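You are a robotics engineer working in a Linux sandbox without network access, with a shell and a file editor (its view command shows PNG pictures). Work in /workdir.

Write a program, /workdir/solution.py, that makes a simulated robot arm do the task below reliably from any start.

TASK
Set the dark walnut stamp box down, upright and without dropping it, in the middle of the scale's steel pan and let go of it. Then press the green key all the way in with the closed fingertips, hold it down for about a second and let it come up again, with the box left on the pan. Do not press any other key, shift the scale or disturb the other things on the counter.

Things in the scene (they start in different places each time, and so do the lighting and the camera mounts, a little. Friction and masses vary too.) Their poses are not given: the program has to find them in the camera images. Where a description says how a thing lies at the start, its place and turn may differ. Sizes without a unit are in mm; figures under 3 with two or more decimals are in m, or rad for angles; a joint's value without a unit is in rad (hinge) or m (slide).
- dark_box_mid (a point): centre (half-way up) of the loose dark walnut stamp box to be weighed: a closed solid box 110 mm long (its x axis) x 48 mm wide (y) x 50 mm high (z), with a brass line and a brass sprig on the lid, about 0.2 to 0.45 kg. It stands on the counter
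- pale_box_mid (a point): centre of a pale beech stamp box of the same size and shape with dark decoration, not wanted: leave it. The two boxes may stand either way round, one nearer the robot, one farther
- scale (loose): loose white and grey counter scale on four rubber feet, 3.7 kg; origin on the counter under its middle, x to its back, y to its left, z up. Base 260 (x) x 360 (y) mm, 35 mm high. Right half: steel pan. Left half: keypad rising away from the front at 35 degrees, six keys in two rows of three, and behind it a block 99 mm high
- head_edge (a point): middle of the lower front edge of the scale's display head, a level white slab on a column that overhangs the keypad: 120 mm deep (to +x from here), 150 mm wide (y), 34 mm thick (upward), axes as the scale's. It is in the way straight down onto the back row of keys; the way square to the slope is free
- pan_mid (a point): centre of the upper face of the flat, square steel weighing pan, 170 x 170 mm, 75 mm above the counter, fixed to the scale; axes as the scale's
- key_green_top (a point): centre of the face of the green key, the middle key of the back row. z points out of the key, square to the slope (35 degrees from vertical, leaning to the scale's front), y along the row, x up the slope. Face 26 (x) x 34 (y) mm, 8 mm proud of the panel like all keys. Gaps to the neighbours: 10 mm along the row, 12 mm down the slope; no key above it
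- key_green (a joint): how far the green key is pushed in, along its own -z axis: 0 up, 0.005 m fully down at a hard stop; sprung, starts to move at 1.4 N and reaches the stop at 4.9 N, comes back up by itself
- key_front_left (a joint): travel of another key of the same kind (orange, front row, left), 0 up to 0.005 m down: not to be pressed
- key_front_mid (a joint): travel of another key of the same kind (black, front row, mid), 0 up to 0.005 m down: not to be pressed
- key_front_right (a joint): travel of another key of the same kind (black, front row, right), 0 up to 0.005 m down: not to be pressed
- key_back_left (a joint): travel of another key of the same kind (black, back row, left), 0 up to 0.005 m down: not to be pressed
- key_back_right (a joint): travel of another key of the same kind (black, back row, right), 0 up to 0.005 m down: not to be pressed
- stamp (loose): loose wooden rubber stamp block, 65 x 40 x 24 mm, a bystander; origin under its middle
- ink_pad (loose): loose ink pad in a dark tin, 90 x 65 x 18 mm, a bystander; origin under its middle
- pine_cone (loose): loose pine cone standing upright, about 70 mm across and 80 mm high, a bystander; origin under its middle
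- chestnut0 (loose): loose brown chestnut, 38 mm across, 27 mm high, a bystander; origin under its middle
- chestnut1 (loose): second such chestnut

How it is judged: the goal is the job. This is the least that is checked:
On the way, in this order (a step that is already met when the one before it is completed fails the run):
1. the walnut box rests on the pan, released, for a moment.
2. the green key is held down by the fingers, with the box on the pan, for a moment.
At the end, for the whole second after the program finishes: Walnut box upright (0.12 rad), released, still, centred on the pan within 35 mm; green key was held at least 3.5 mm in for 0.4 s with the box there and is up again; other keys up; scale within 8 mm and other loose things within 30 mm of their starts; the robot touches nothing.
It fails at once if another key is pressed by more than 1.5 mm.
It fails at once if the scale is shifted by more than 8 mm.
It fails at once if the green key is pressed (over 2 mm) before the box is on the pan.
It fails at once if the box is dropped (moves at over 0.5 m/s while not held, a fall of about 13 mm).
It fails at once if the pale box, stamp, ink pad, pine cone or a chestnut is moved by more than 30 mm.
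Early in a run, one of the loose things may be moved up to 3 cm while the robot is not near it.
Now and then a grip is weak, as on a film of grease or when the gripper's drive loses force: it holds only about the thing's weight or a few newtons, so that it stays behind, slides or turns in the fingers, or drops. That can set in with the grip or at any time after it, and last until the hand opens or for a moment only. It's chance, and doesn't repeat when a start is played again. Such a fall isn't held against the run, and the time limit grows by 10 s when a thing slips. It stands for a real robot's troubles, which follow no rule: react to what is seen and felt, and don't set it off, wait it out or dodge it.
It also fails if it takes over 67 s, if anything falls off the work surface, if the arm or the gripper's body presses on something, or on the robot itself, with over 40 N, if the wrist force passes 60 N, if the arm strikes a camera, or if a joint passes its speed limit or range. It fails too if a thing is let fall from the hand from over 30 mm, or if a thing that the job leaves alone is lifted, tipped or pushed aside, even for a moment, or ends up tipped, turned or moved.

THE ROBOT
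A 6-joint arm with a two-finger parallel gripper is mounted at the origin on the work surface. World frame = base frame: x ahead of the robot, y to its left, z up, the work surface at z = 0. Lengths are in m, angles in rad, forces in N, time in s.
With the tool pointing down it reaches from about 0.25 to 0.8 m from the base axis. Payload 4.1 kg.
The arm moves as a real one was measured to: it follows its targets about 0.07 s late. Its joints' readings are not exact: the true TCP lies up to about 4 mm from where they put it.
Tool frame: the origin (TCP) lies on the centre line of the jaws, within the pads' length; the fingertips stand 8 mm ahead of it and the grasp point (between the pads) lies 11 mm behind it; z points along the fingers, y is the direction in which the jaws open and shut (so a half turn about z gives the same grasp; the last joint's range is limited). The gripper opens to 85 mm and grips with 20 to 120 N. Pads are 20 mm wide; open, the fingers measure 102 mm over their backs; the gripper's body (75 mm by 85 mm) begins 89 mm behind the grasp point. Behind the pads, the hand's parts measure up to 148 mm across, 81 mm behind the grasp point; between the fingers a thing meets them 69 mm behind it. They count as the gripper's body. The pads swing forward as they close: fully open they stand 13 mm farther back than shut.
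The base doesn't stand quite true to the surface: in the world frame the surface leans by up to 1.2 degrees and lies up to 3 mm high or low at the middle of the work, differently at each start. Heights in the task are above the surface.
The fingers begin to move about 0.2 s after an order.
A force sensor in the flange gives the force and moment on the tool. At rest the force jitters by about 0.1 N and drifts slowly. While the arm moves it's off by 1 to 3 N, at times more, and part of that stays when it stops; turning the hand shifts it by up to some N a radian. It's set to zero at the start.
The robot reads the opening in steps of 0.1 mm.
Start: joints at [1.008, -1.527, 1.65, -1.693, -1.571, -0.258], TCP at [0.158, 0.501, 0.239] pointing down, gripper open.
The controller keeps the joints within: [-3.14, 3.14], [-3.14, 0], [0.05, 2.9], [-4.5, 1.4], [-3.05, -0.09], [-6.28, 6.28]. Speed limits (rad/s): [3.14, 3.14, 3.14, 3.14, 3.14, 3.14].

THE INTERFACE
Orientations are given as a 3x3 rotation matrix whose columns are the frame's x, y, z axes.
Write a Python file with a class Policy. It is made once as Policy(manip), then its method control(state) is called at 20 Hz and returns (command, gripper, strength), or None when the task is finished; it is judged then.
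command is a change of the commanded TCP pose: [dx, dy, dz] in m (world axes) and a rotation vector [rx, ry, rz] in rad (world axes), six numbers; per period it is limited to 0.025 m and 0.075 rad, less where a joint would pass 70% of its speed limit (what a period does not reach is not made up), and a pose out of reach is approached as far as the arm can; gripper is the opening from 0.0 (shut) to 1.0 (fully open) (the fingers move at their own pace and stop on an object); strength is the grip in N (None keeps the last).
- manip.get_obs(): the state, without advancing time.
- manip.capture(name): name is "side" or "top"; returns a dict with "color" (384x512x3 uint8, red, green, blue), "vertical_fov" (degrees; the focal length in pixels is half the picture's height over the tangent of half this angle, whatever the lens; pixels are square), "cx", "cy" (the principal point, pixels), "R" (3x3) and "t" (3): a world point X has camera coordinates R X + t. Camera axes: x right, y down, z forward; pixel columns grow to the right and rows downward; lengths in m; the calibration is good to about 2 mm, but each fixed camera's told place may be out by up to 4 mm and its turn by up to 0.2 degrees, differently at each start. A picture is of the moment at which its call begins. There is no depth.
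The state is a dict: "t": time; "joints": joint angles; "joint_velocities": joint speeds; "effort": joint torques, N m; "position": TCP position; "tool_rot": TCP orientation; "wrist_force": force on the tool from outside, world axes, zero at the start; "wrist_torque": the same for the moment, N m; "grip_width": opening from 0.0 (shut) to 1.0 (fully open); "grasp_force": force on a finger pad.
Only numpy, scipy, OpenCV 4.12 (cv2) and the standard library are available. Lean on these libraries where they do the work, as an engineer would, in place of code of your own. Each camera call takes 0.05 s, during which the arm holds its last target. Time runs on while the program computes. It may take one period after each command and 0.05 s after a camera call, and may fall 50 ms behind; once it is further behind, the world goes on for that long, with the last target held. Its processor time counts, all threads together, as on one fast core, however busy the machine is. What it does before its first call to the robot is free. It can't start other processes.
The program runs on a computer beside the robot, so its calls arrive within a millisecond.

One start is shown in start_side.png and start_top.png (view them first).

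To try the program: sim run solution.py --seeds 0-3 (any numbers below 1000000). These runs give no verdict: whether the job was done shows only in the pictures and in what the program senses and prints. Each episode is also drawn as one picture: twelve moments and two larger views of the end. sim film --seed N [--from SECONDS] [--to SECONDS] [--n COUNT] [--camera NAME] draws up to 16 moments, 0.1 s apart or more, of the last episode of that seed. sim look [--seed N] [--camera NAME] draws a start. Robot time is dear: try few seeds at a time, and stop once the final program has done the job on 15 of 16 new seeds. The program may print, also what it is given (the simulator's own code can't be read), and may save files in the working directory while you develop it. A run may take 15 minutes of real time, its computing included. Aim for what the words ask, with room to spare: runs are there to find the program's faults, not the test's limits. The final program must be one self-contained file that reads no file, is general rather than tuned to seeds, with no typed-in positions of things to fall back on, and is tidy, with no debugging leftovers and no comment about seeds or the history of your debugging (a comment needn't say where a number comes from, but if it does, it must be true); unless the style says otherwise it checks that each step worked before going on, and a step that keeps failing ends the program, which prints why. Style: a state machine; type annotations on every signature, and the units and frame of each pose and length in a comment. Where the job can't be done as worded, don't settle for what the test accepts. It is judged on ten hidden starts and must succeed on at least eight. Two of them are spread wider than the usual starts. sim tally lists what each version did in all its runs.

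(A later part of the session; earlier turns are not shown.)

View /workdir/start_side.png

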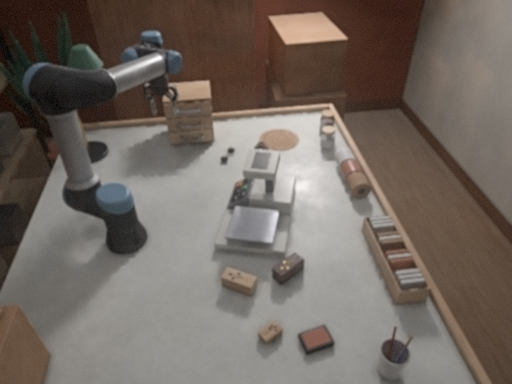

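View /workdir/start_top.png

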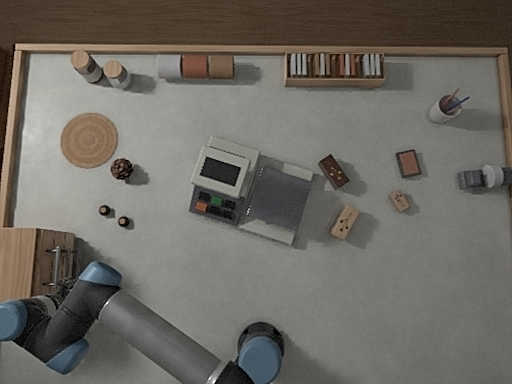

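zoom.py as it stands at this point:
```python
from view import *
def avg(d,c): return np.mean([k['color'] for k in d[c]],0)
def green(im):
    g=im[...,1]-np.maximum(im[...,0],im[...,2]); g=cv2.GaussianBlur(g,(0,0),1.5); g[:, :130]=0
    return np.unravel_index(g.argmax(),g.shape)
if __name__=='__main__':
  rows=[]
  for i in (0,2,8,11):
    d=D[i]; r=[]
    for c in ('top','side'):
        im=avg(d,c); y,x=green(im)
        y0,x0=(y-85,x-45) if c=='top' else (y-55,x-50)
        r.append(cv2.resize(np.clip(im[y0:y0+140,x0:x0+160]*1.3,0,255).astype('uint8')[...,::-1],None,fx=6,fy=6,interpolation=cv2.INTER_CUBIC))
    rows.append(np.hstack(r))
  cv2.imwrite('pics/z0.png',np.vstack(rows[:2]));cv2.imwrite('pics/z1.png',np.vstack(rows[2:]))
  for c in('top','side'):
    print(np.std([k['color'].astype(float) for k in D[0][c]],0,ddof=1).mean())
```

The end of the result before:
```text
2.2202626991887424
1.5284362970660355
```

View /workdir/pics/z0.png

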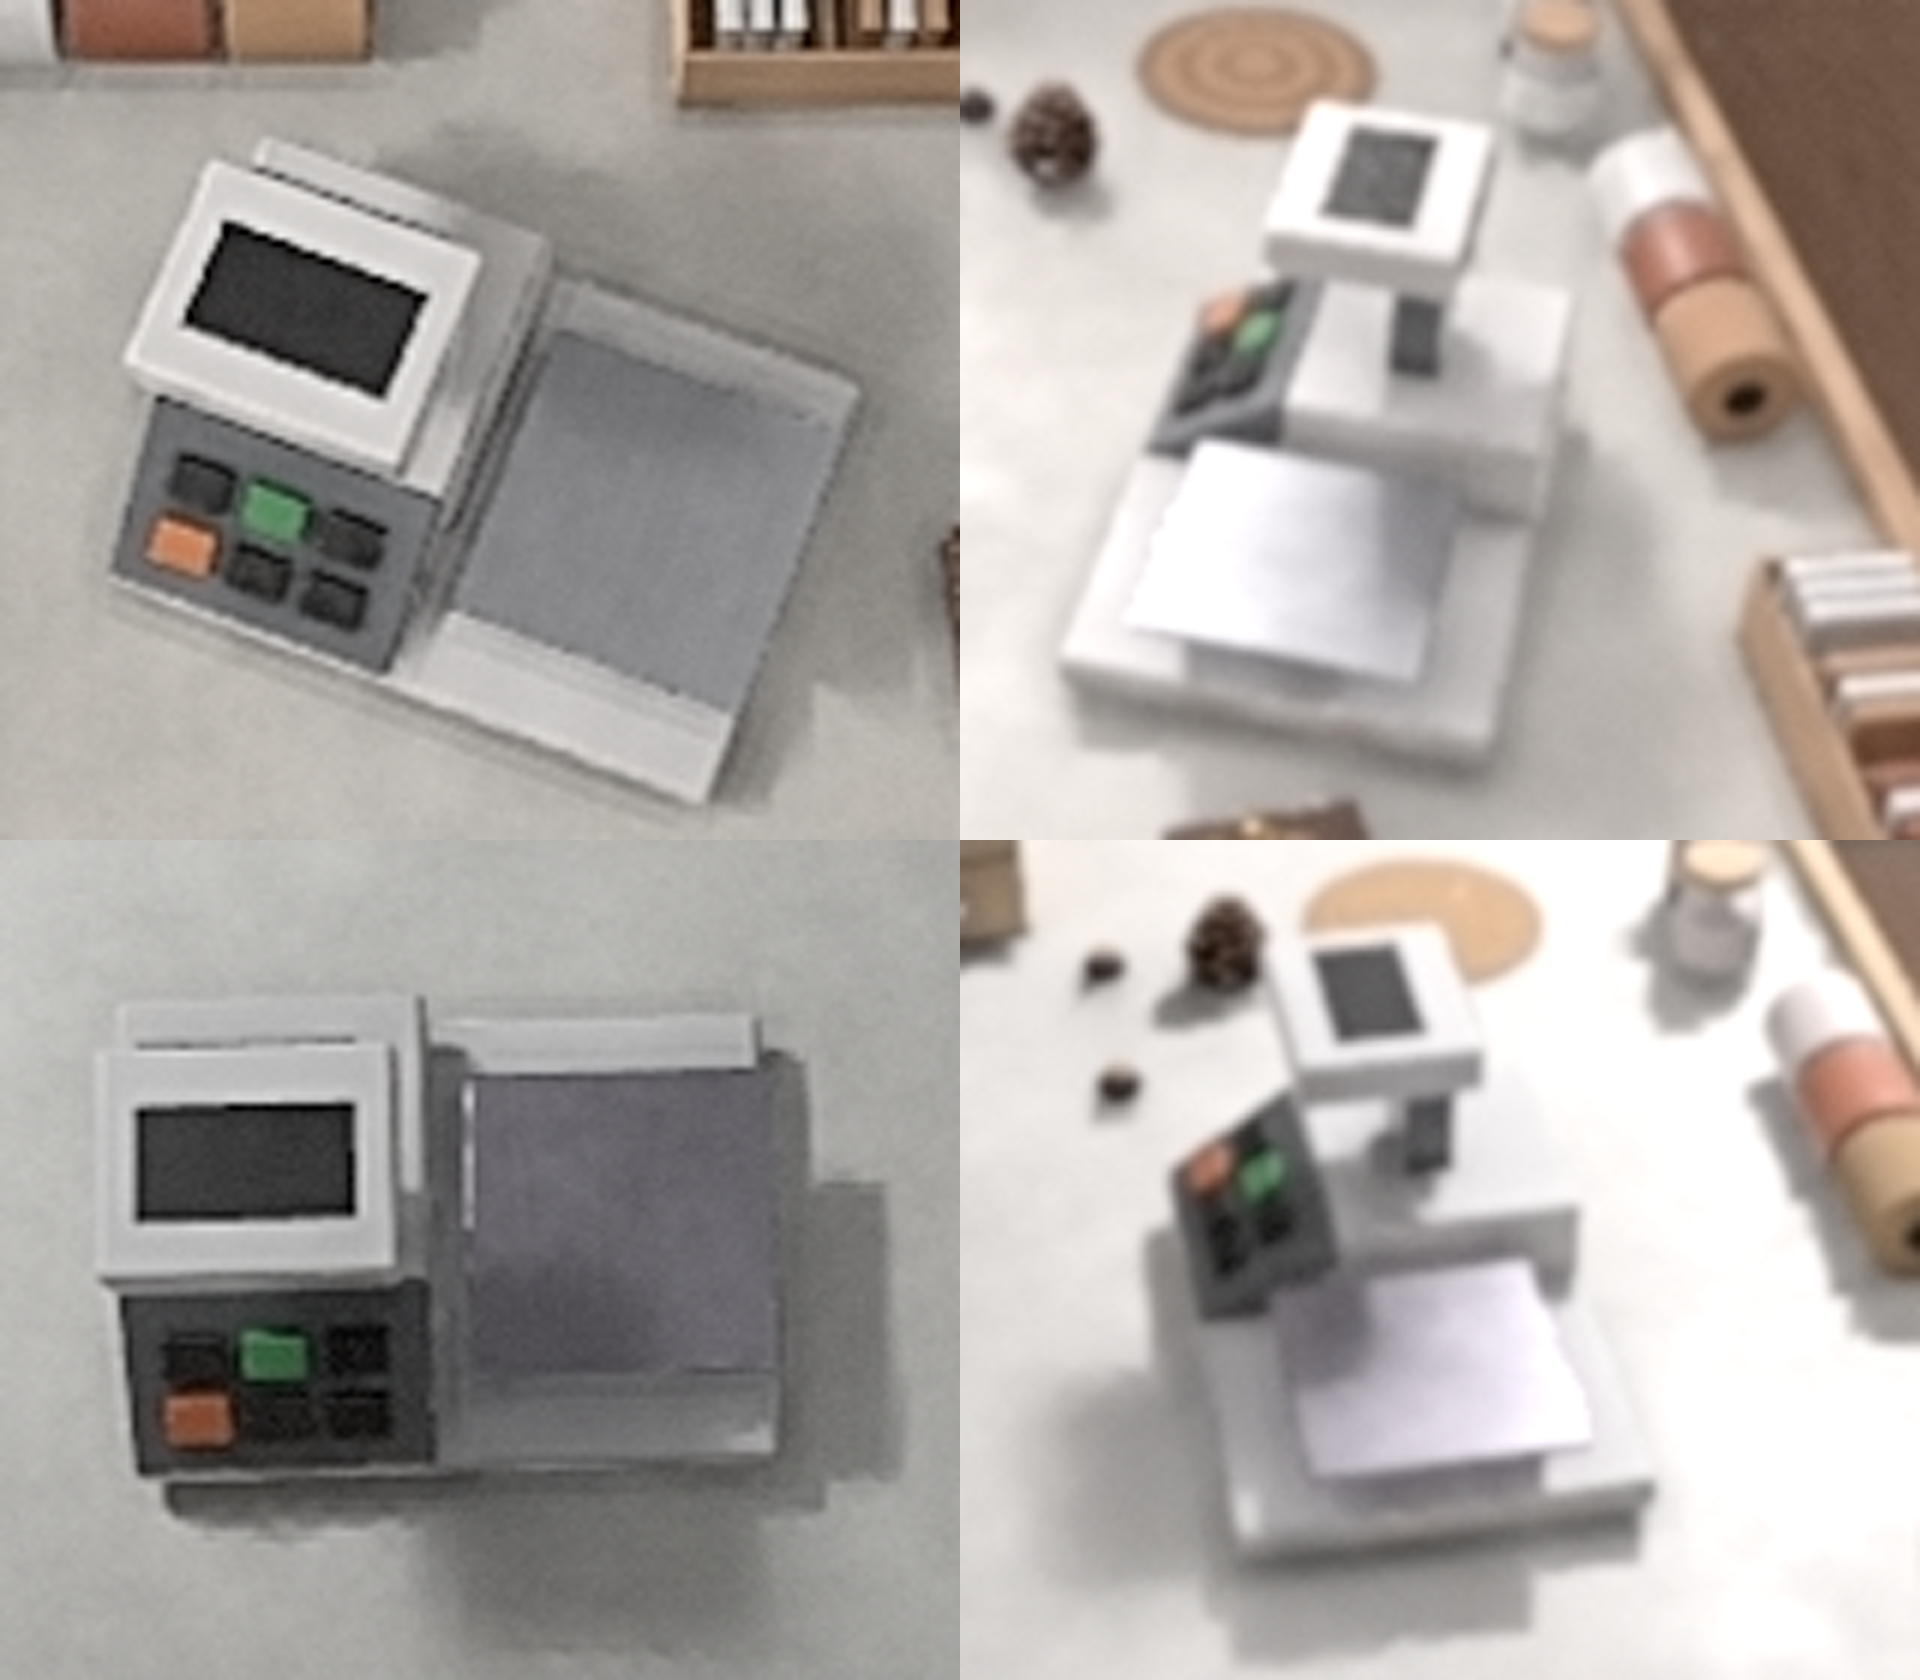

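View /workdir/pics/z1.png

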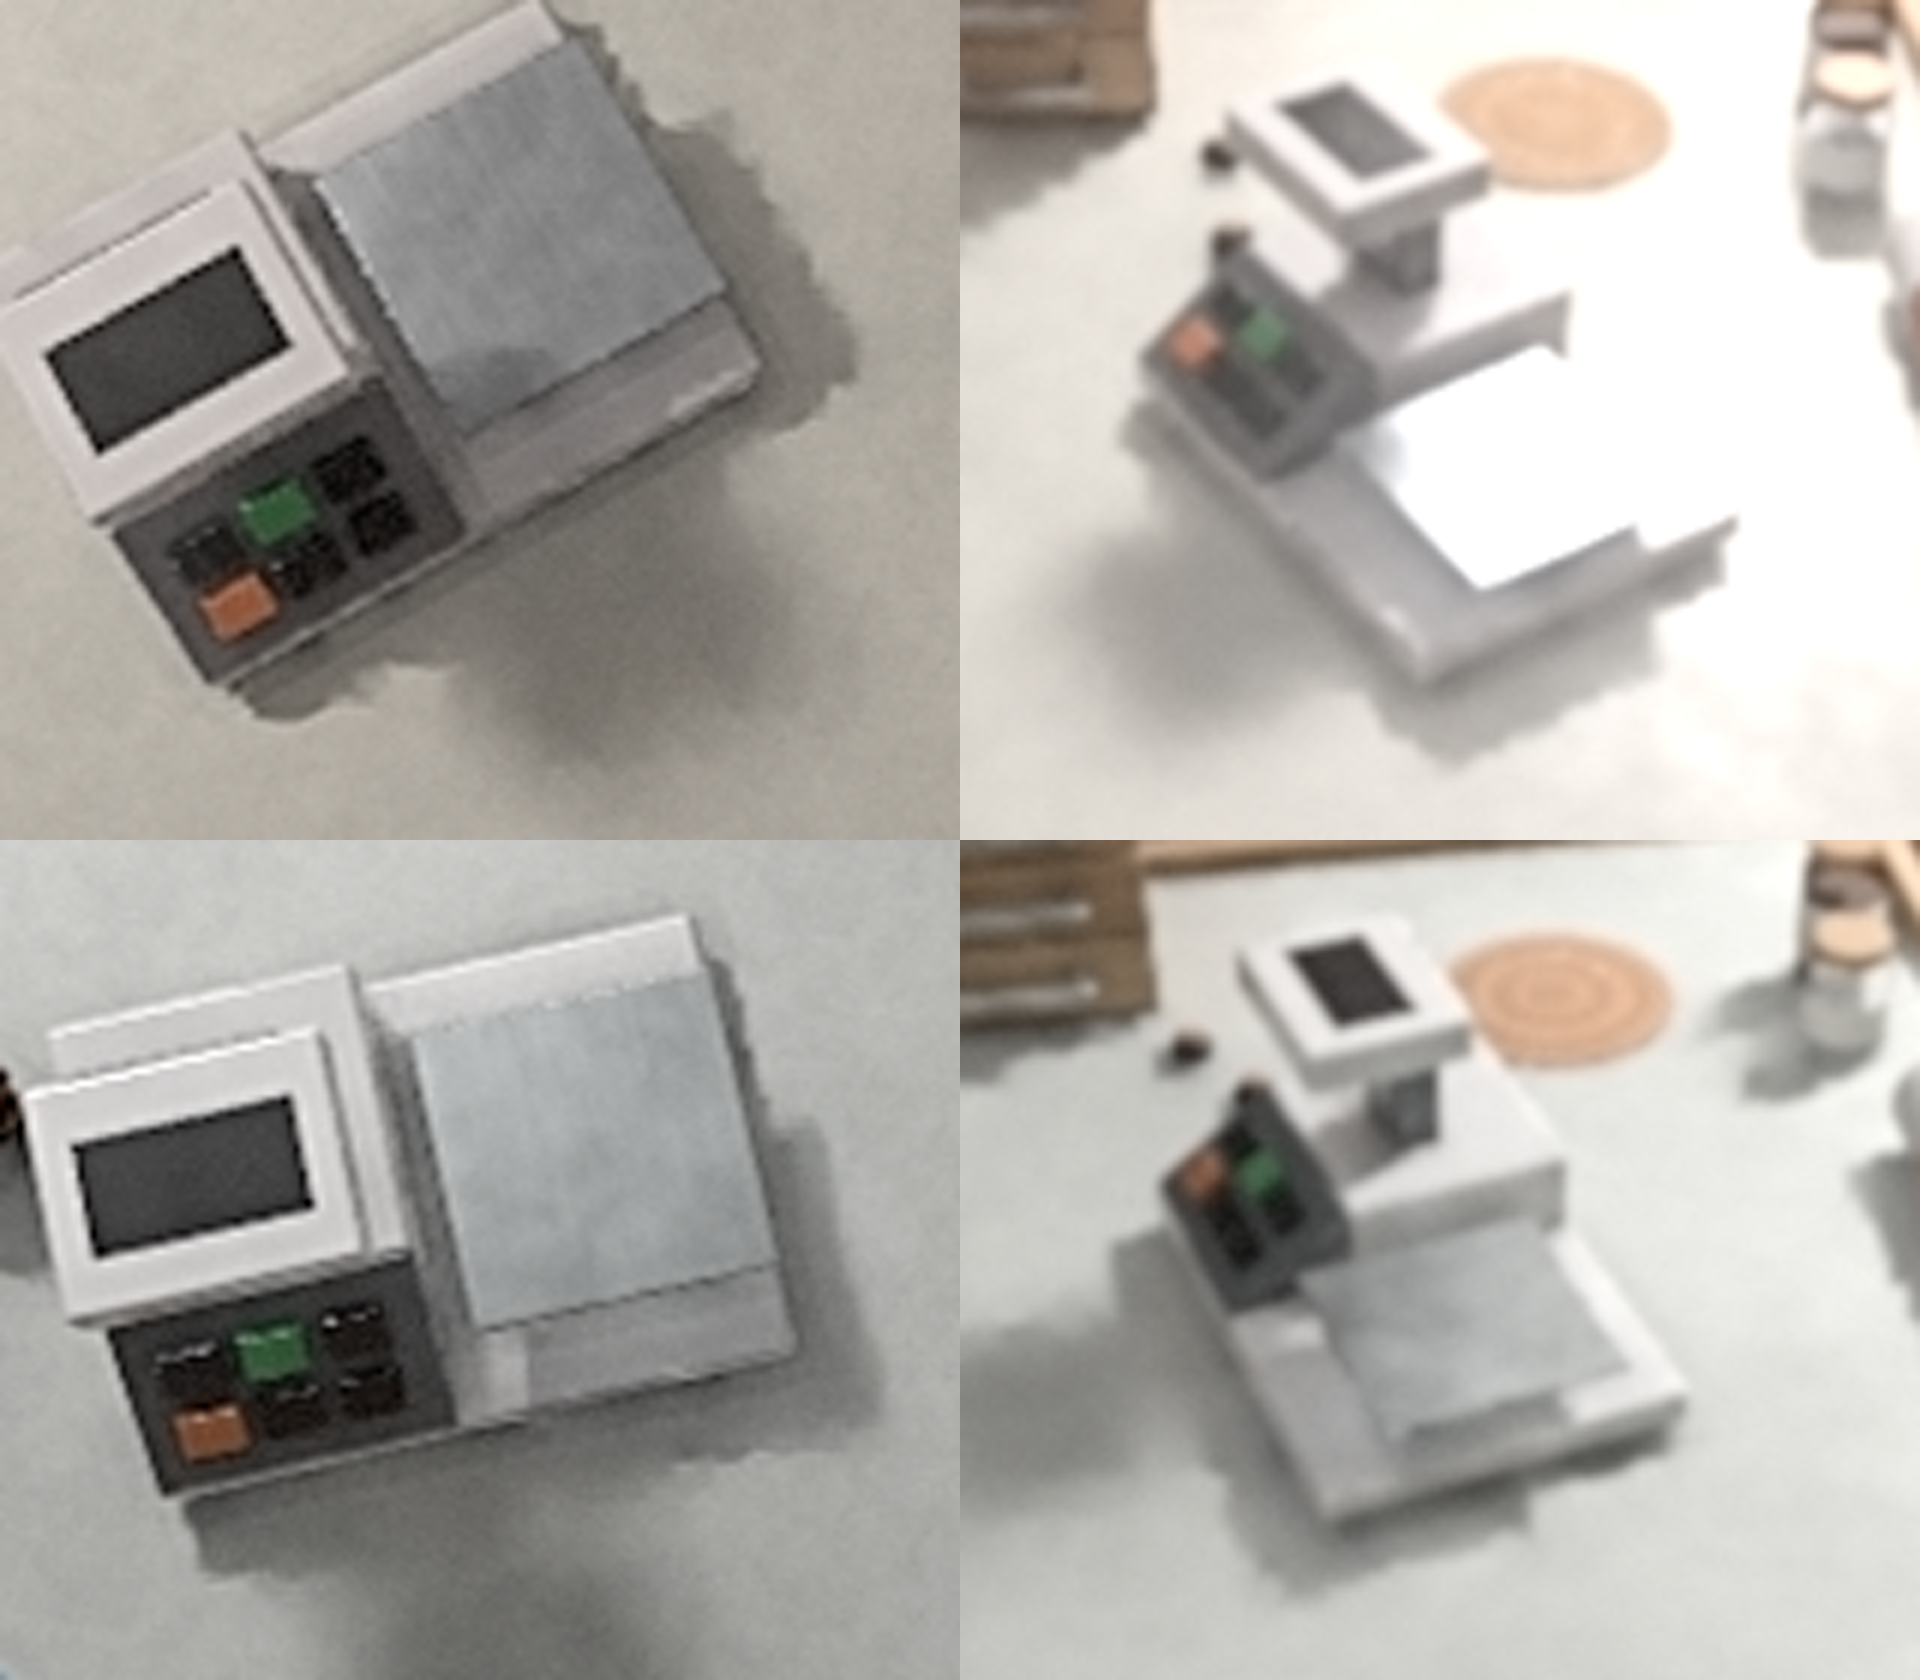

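```bash
cd /workdir; cat > z2.py <<'E'
from zoom import *
def proj(k,X):
    f=192/np.tan(np.radians(k['vertical_fov'])/2); c=np.asarray(X)@np.array(k['R']).T+k['t']
    return np.stack([f*c[...,0]/c[...,2]+k['cx'],f*c[...,1]/c[...,2]+k['cy']],-1)
if __name__=='__main__':
  rows=[]
  for i in (9,10,7,13,2,14):
    d=D[i]; r=[]
    for c in ('top','side'):
        im=avg(d,c); x,y=proj(d[c][0],[.5,-.38,0]).astype(int)
        r.append(cv2.resize(np.clip(im[y-70:y+60,x-70:x+55]*1.3,0,255).astype('uint8')[...,::-1],None,fx=4,fy=4,interpolation=cv2.INTER_CUBIC))
    rows.append(np.hstack(r))
  cv2.imwrite('pics/z0.png',np.vstack([np.hstack(rows[i:i+2]) for i in (0,2,4)]))
  im=avg(D[2],'top')
  a=cv2.resize(im[35:70].astype('uint8')[...,::-1],None,fx=3,fy=16,interpolation=cv2.INTER_CUBIC)
  b=cv2.resize(avg(D[2],'side').astype('uint8')[...,::-1],None,fx=3,fy=3,interpolation=cv2.INTER_CUBIC)
  cv2.imwrite('pics/z1.png',np.vstack([a,b]))
E
python3 z2.py
```

View /workdir/pics/z0.png

View /workdir/pics/z1.png

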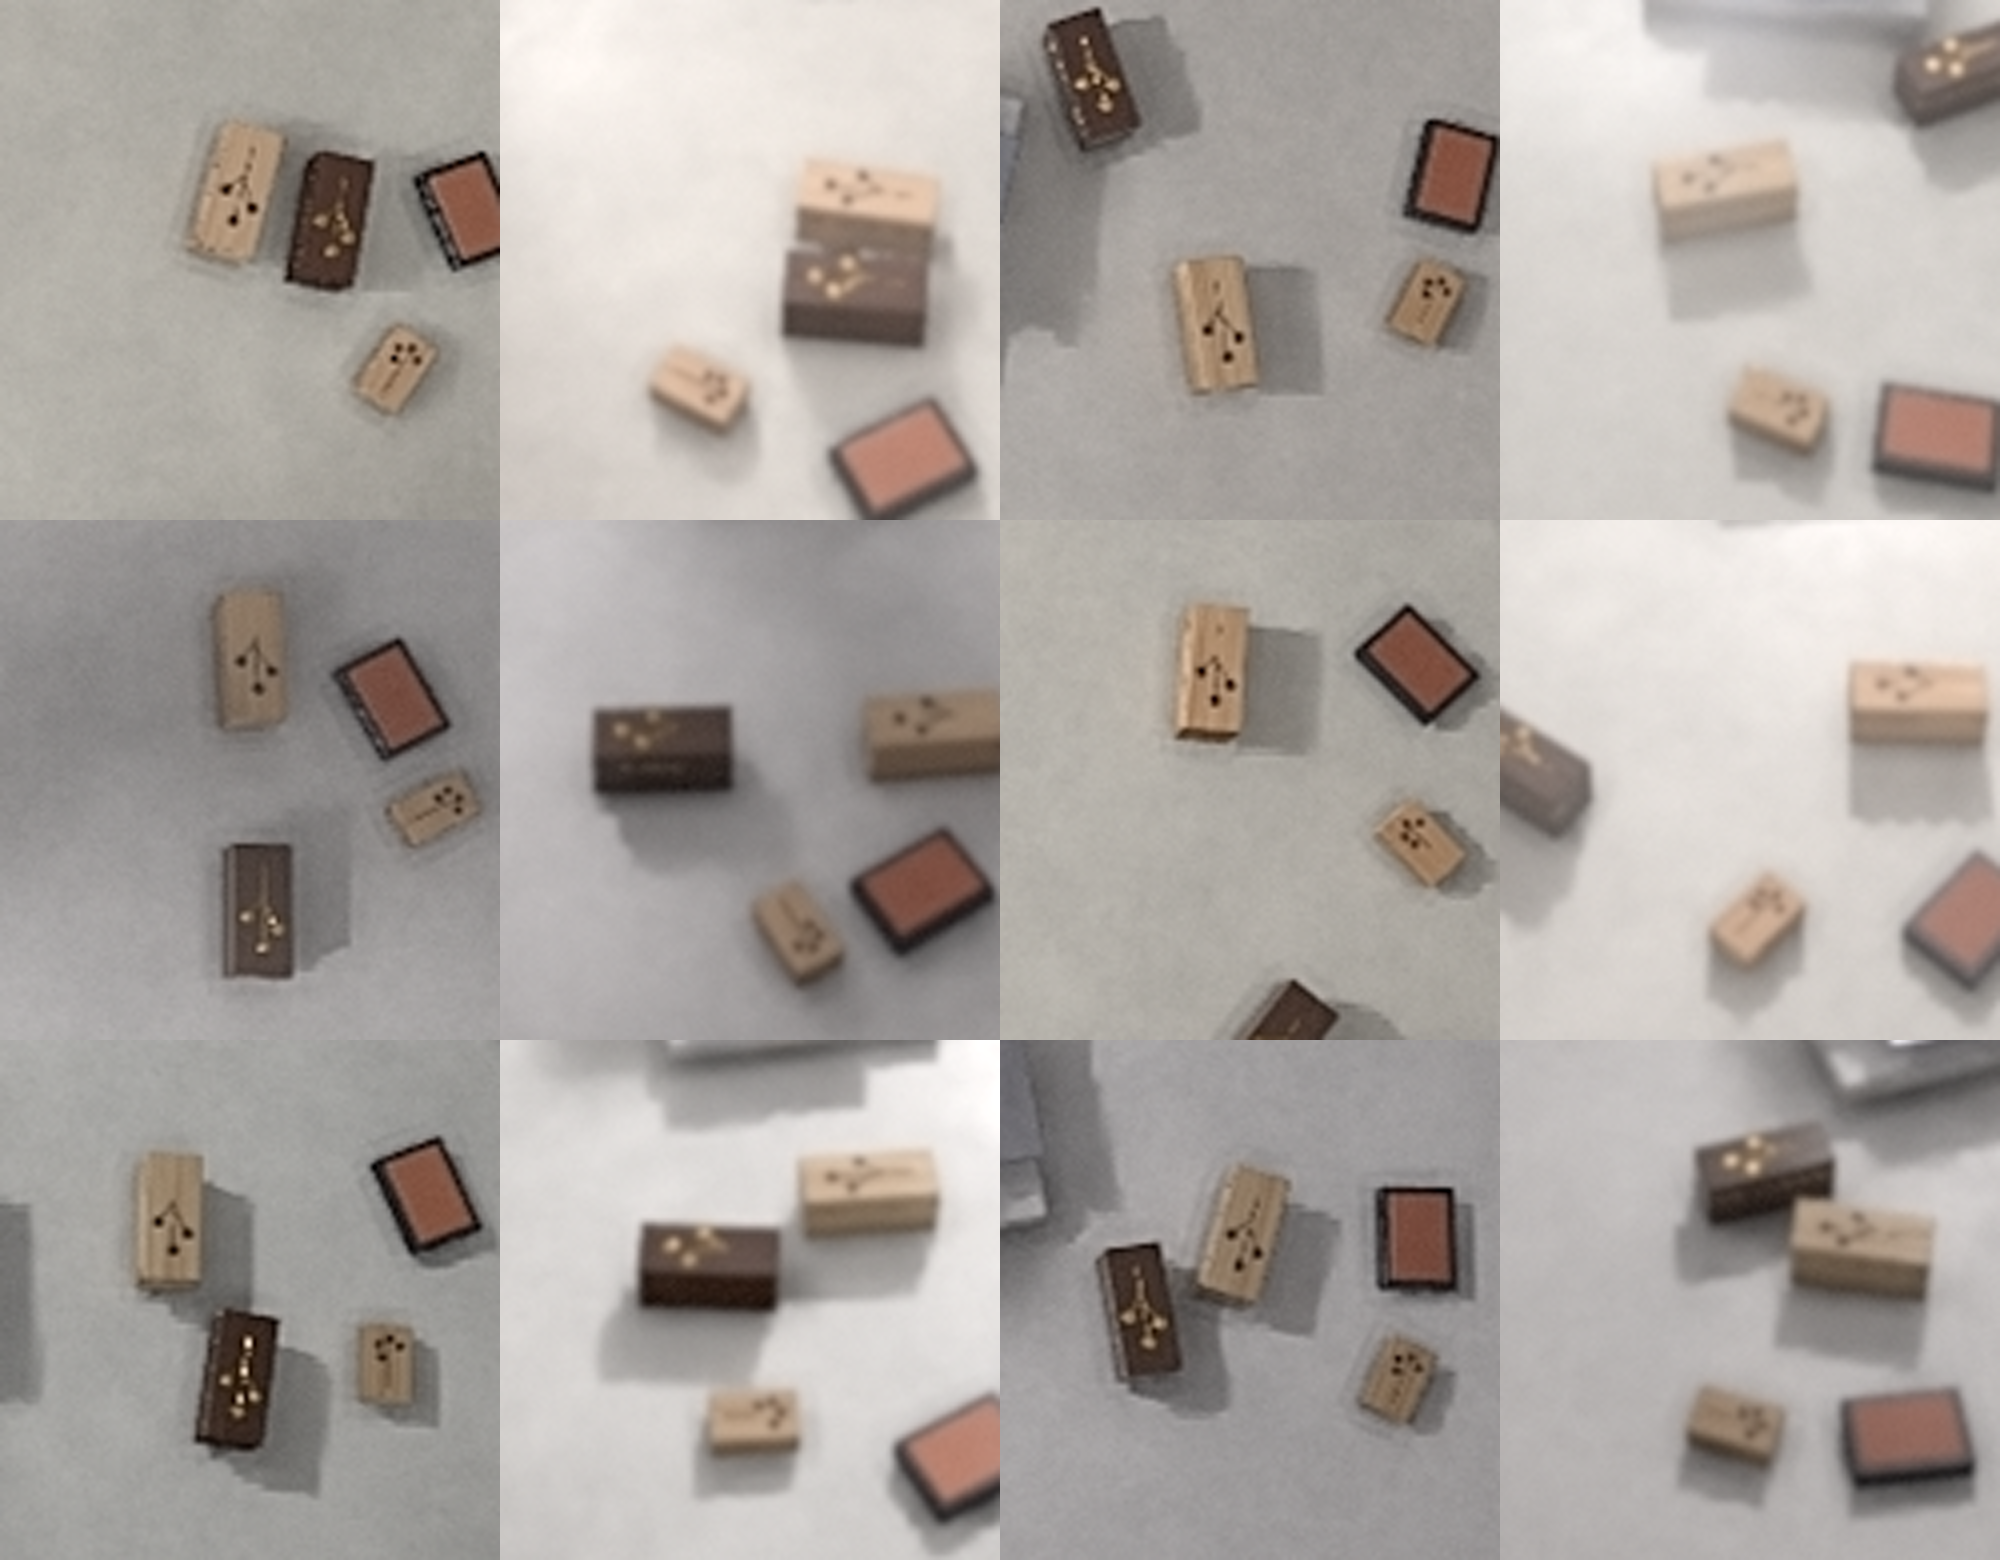

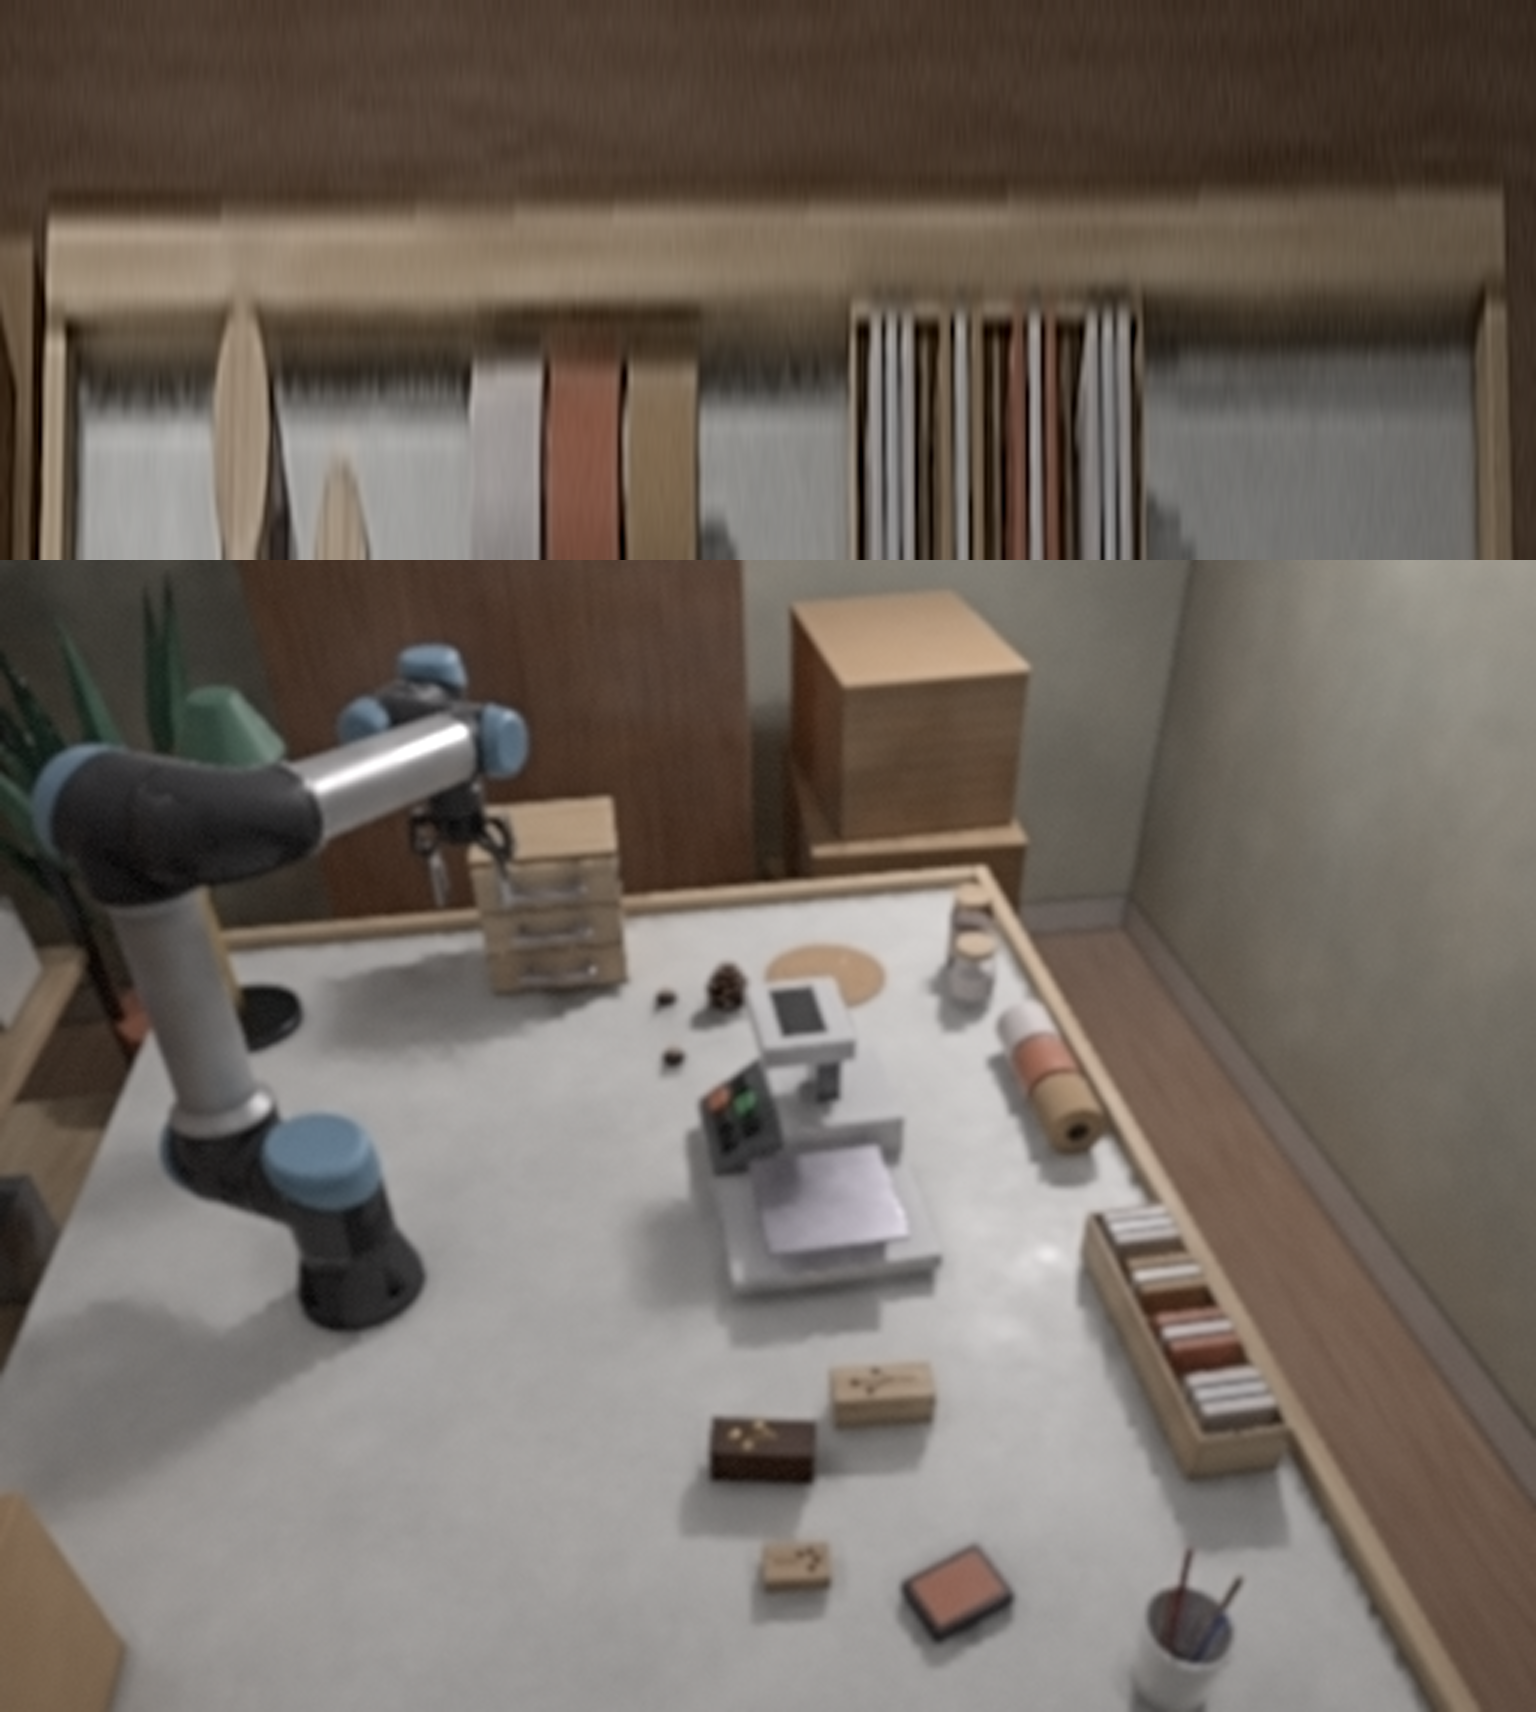

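```bash
cd /workdir; cat > meas.py <<'E'
from z2 import *
from scipy.optimize import least_squares
from scipy import ndimage as ni
np.set_printoptions(precision=4,suppress=True,linewidth=160)
def cen(s,x,y,r=7):
    x,y=int(round(x)),int(round(y)); p=s[y-r:y+r+1,x-r:x+r+1]; w=np.clip(p-.35*p.max(),0,.4*p.max()); cy,cx=ni.center_of_mass(w); return np.array([x-r+cx,y-r+cy])
def tri(ks,uvs):
    r=least_squares(lambda X:np.concatenate([proj(k,X)-u for k,u in zip(ks,uvs)]),[.5,0,.1]); return r.x,r.fun
def back(k,uv,z):
    f=192/np.tan(np.radians(k['vertical_fov'])/2);R=np.array(k['R']);o=-R.T@k['t'];uv=np.asarray(uv,float)
    d=np.stack([(uv[...,0]-k['cx'])/f,(uv[...,1]-k['cy'])/f,np.ones(uv.shape[:-1])],-1)@R
    return o+d*((z-o[2])/d[...,2])[...,None]
OUT=[]
for d in D:
    ks=[d['top'][0],d['side'][0]]; ims=[avg(d,'top'),avg(d,'side')]
    G=[];O=[];S=[];P=[]
    for k,im in zip(ks,ims):
        g=im[...,1]-.5*(im[...,0]+im[...,2]); y,x=green(im); G.append(cen(g,x,y))
        o=im[...,0]-im[...,1]; p=cv2.GaussianBlur(o,(0,0),1)[y-18:y+19,x-22:x+5]; yy,xx=np.unravel_index(p.argmax(),p.shape); O.append(cen(o,x-22+xx,y-18+yy))
    g,rg=tri(ks,G); o,ro=tri(ks,O)
    v=g-o; yaw=np.arctan2(v[1],v[0])-np.arctan2(-.044,.0311)
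    c=g+np.array([np.cos(yaw)*.055,np.sin(yaw)*.055,.14])
    for k,im in zip(ks,ims):
        x,y=proj(k,c).round().astype(int); L=im.mean(2); w=L[y-30:y+31,x-30:x+31]
        lo=np.median(w[28:33,28:33]); hi=np.percentile(w[10:50,10:50],80)
        W=cv2.resize(w,None,fx=8,fy=8,interpolation=cv2.INTER_LINEAR); lab,_=ni.label(W<(lo+hi)/2); m=lab==lab[244,244]
        cy,cx=ni.center_of_mass(m); S.append(np.array([(cx+.5)/8-.5+x-30,(cy+.5)/8-.5+y-30])); P.append((np.argwhere(m)[:,::-1]+.5)/8-.5+[x-30,y-30])
    s,rs=tri(ks,S)
    q=back(ks[0],P[0],s[2])[:,:2]; ev,V=np.linalg.eigh(np.cov(q.T)); a=np.arctan(V[1,0]/V[0,0])
    Rz=np.array([[np.cos(a),-np.sin(a),0],[np.sin(a),np.cos(a),0],[0,0,1]])
    OUT.append((g,a,s))
    if __name__=='__main__': print(g,'yaw %.3f %.3f'%(yaw,a),(o-g)@Rz,(s-g)@Rz,np.sqrt(12*ev),np.array([rg[2],ro[2],rs[2]]).round(1))
if __name__=='__main__':
  print(np.mean([o[0] for o in OUT],0),np.mean([o[2] for o in OUT],0))
  gz=np.mean([o[0][2] for o in OUT]); out=[]
  for c,zs in(('top',(.035,.075,np.mean([o[2][2] for o in OUT]))),('side',(.035,.075,np.mean([o[2][2] for o in OUT])))):
   row=[]
   for z in zs:
    acc=0
    for d,(g,a,s) in zip(D,OUT):
        u,v=np.meshgrid(np.arange(600),np.arange(600)); X=(350-v)*.0008; Y=(175-u)*.0008
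        W=np.stack([g[0]+np.cos(a)*X-np.sin(a)*Y,g[1]+np.sin(a)*X+np.cos(a)*Y,0*X+z+g[2]-gz],-1)
        acc=acc+cv2.remap(avg(d,c).astype('f4'),proj(d[c][0],W).astype('f4'),None,cv2.INTER_CUBIC)/16
    acc=np.clip(acc*1.3,0,255).astype('u1')[...,::-1].copy()
    for i in range(0,600,25):
        for j in range(0,600,25): acc[i,j]=(0,0,255)
    row.append(acc)
   out.append(np.hstack(row))
  cv2.imwrite('pics/z0.png',np.vstack(out))
E
python3 meas.py
```

View /workdir/pics/z0.png

```text
[0.613  0.1465 0.0882] yaw -0.345 -0.377 [-0.0325  0.043  -0.0197] [ 0.0737 -0.0016  0.137 ] [0.0588 0.1091] [0.7 1.  0.8]
[0.6301 0.1852 0.0699] yaw -0.148 -0.152 [-0.0317  0.0444 -0.0226] [ 0.0747 -0.0009  0.1377] [0.0598 0.1102] [-0.8 -0.4 -0.5]
[0.4961 0.1786 0.0895] yaw 0.017 0.009 [-0.031  0.043 -0.021] [ 0.0717 -0.0032  0.1373] [0.059 0.108] [-0.1  0.2  0.1]
[0.5391 0.228  0.0789] yaw 0.111 0.109 [-0.031   0.0437 -0.0225] [ 0.0712 -0.0007  0.1371] [0.06   0.1093] [ 0.   0.  -0.2]
[0.6121 0.1742 0.0898] yaw -0.102 -0.113 [-0.0317  0.0438 -0.0219] [ 0.0727 -0.0016  0.1362] [0.0594 0.109 ] [0.4 0.5 0.4]
[0.5274 0.1968 0.0901] yaw -0.255 -0.292 [-0.0327  0.0429 -0.0215] [0.0738 0.0009 0.1344] [0.0587 0.1082] [-0.2  0.4 -0.1]
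[0.5395 0.3083 0.0947] yaw 0.068 0.064 [-0.0311  0.0436 -0.0213] [ 0.0722 -0.0007  0.1353] [0.0593 0.1093] [0.3 0.5 0.2]
[0.411  0.2304 0.0912] yaw 0.328 0.319 [-0.0315  0.0437 -0.0211] [ 0.0745 -0.0002  0.1354] [0.0593 0.1092] [-0.7 -0.8 -0.9]
[0.4316 0.2258 0.0875] yaw 0.509 0.500 [-0.0311  0.0432 -0.0213] [ 0.0737 -0.0009  0.1373] [0.0587 0.1086] [1.6 1.7 1.8]
[0.5149 0.2928 0.08  ] yaw 0.102 0.120 [-0.0307  0.0452 -0.0238] [0.0752 0.0008 0.1344] [0.0595 0.1095] [0.3 0.4 0.3]
[0.512  0.1586 0.0975] yaw -0.207 -0.219 [-0.032   0.0441 -0.0209] [ 0.0745 -0.001   0.1335] [0.0588 0.1085] [0.1 0.3 0.1]
[0.4157 0.2896 0.0832] yaw 0.246 0.244 [-0.0309  0.0436 -0.0229] [0.0697 0.0009 0.1395] [0.0585 0.1082] [1.5 1.2 1.3]
[0.5837 0.2827 0.0856] yaw 0.106 0.101 [-0.0308  0.043  -0.0204] [ 0.0743 -0.0022  0.1377] [0.06   0.1095] [1.1 1.1 1. ]
[0.4925 0.2841 0.0848] yaw 0.061 0.049 [-0.0312  0.0431 -0.0209] [ 0.0667 -0.0014  0.1432] [0.0589 0.107 ] [-0.8 -0.6  0.2]
[0.5858 0.1125 0.0773] yaw 0.187 0.195 [-0.0305  0.0439 -0.0223] [ 0.0708 -0.      0.1398] [0.0598 0.1089] [0.2 0.1 0.3]
[0.4795 0.2729 0.0814] yaw -0.189 -0.233 [-0.0325  0.0419 -0.0201] [ 0.0705 -0.0051  0.139 ] [0.0601 0.1103] [-0.3  0.1  0.2]
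[0.524  0.2229 0.0856] [0.5944 0.2232 0.2228]
```

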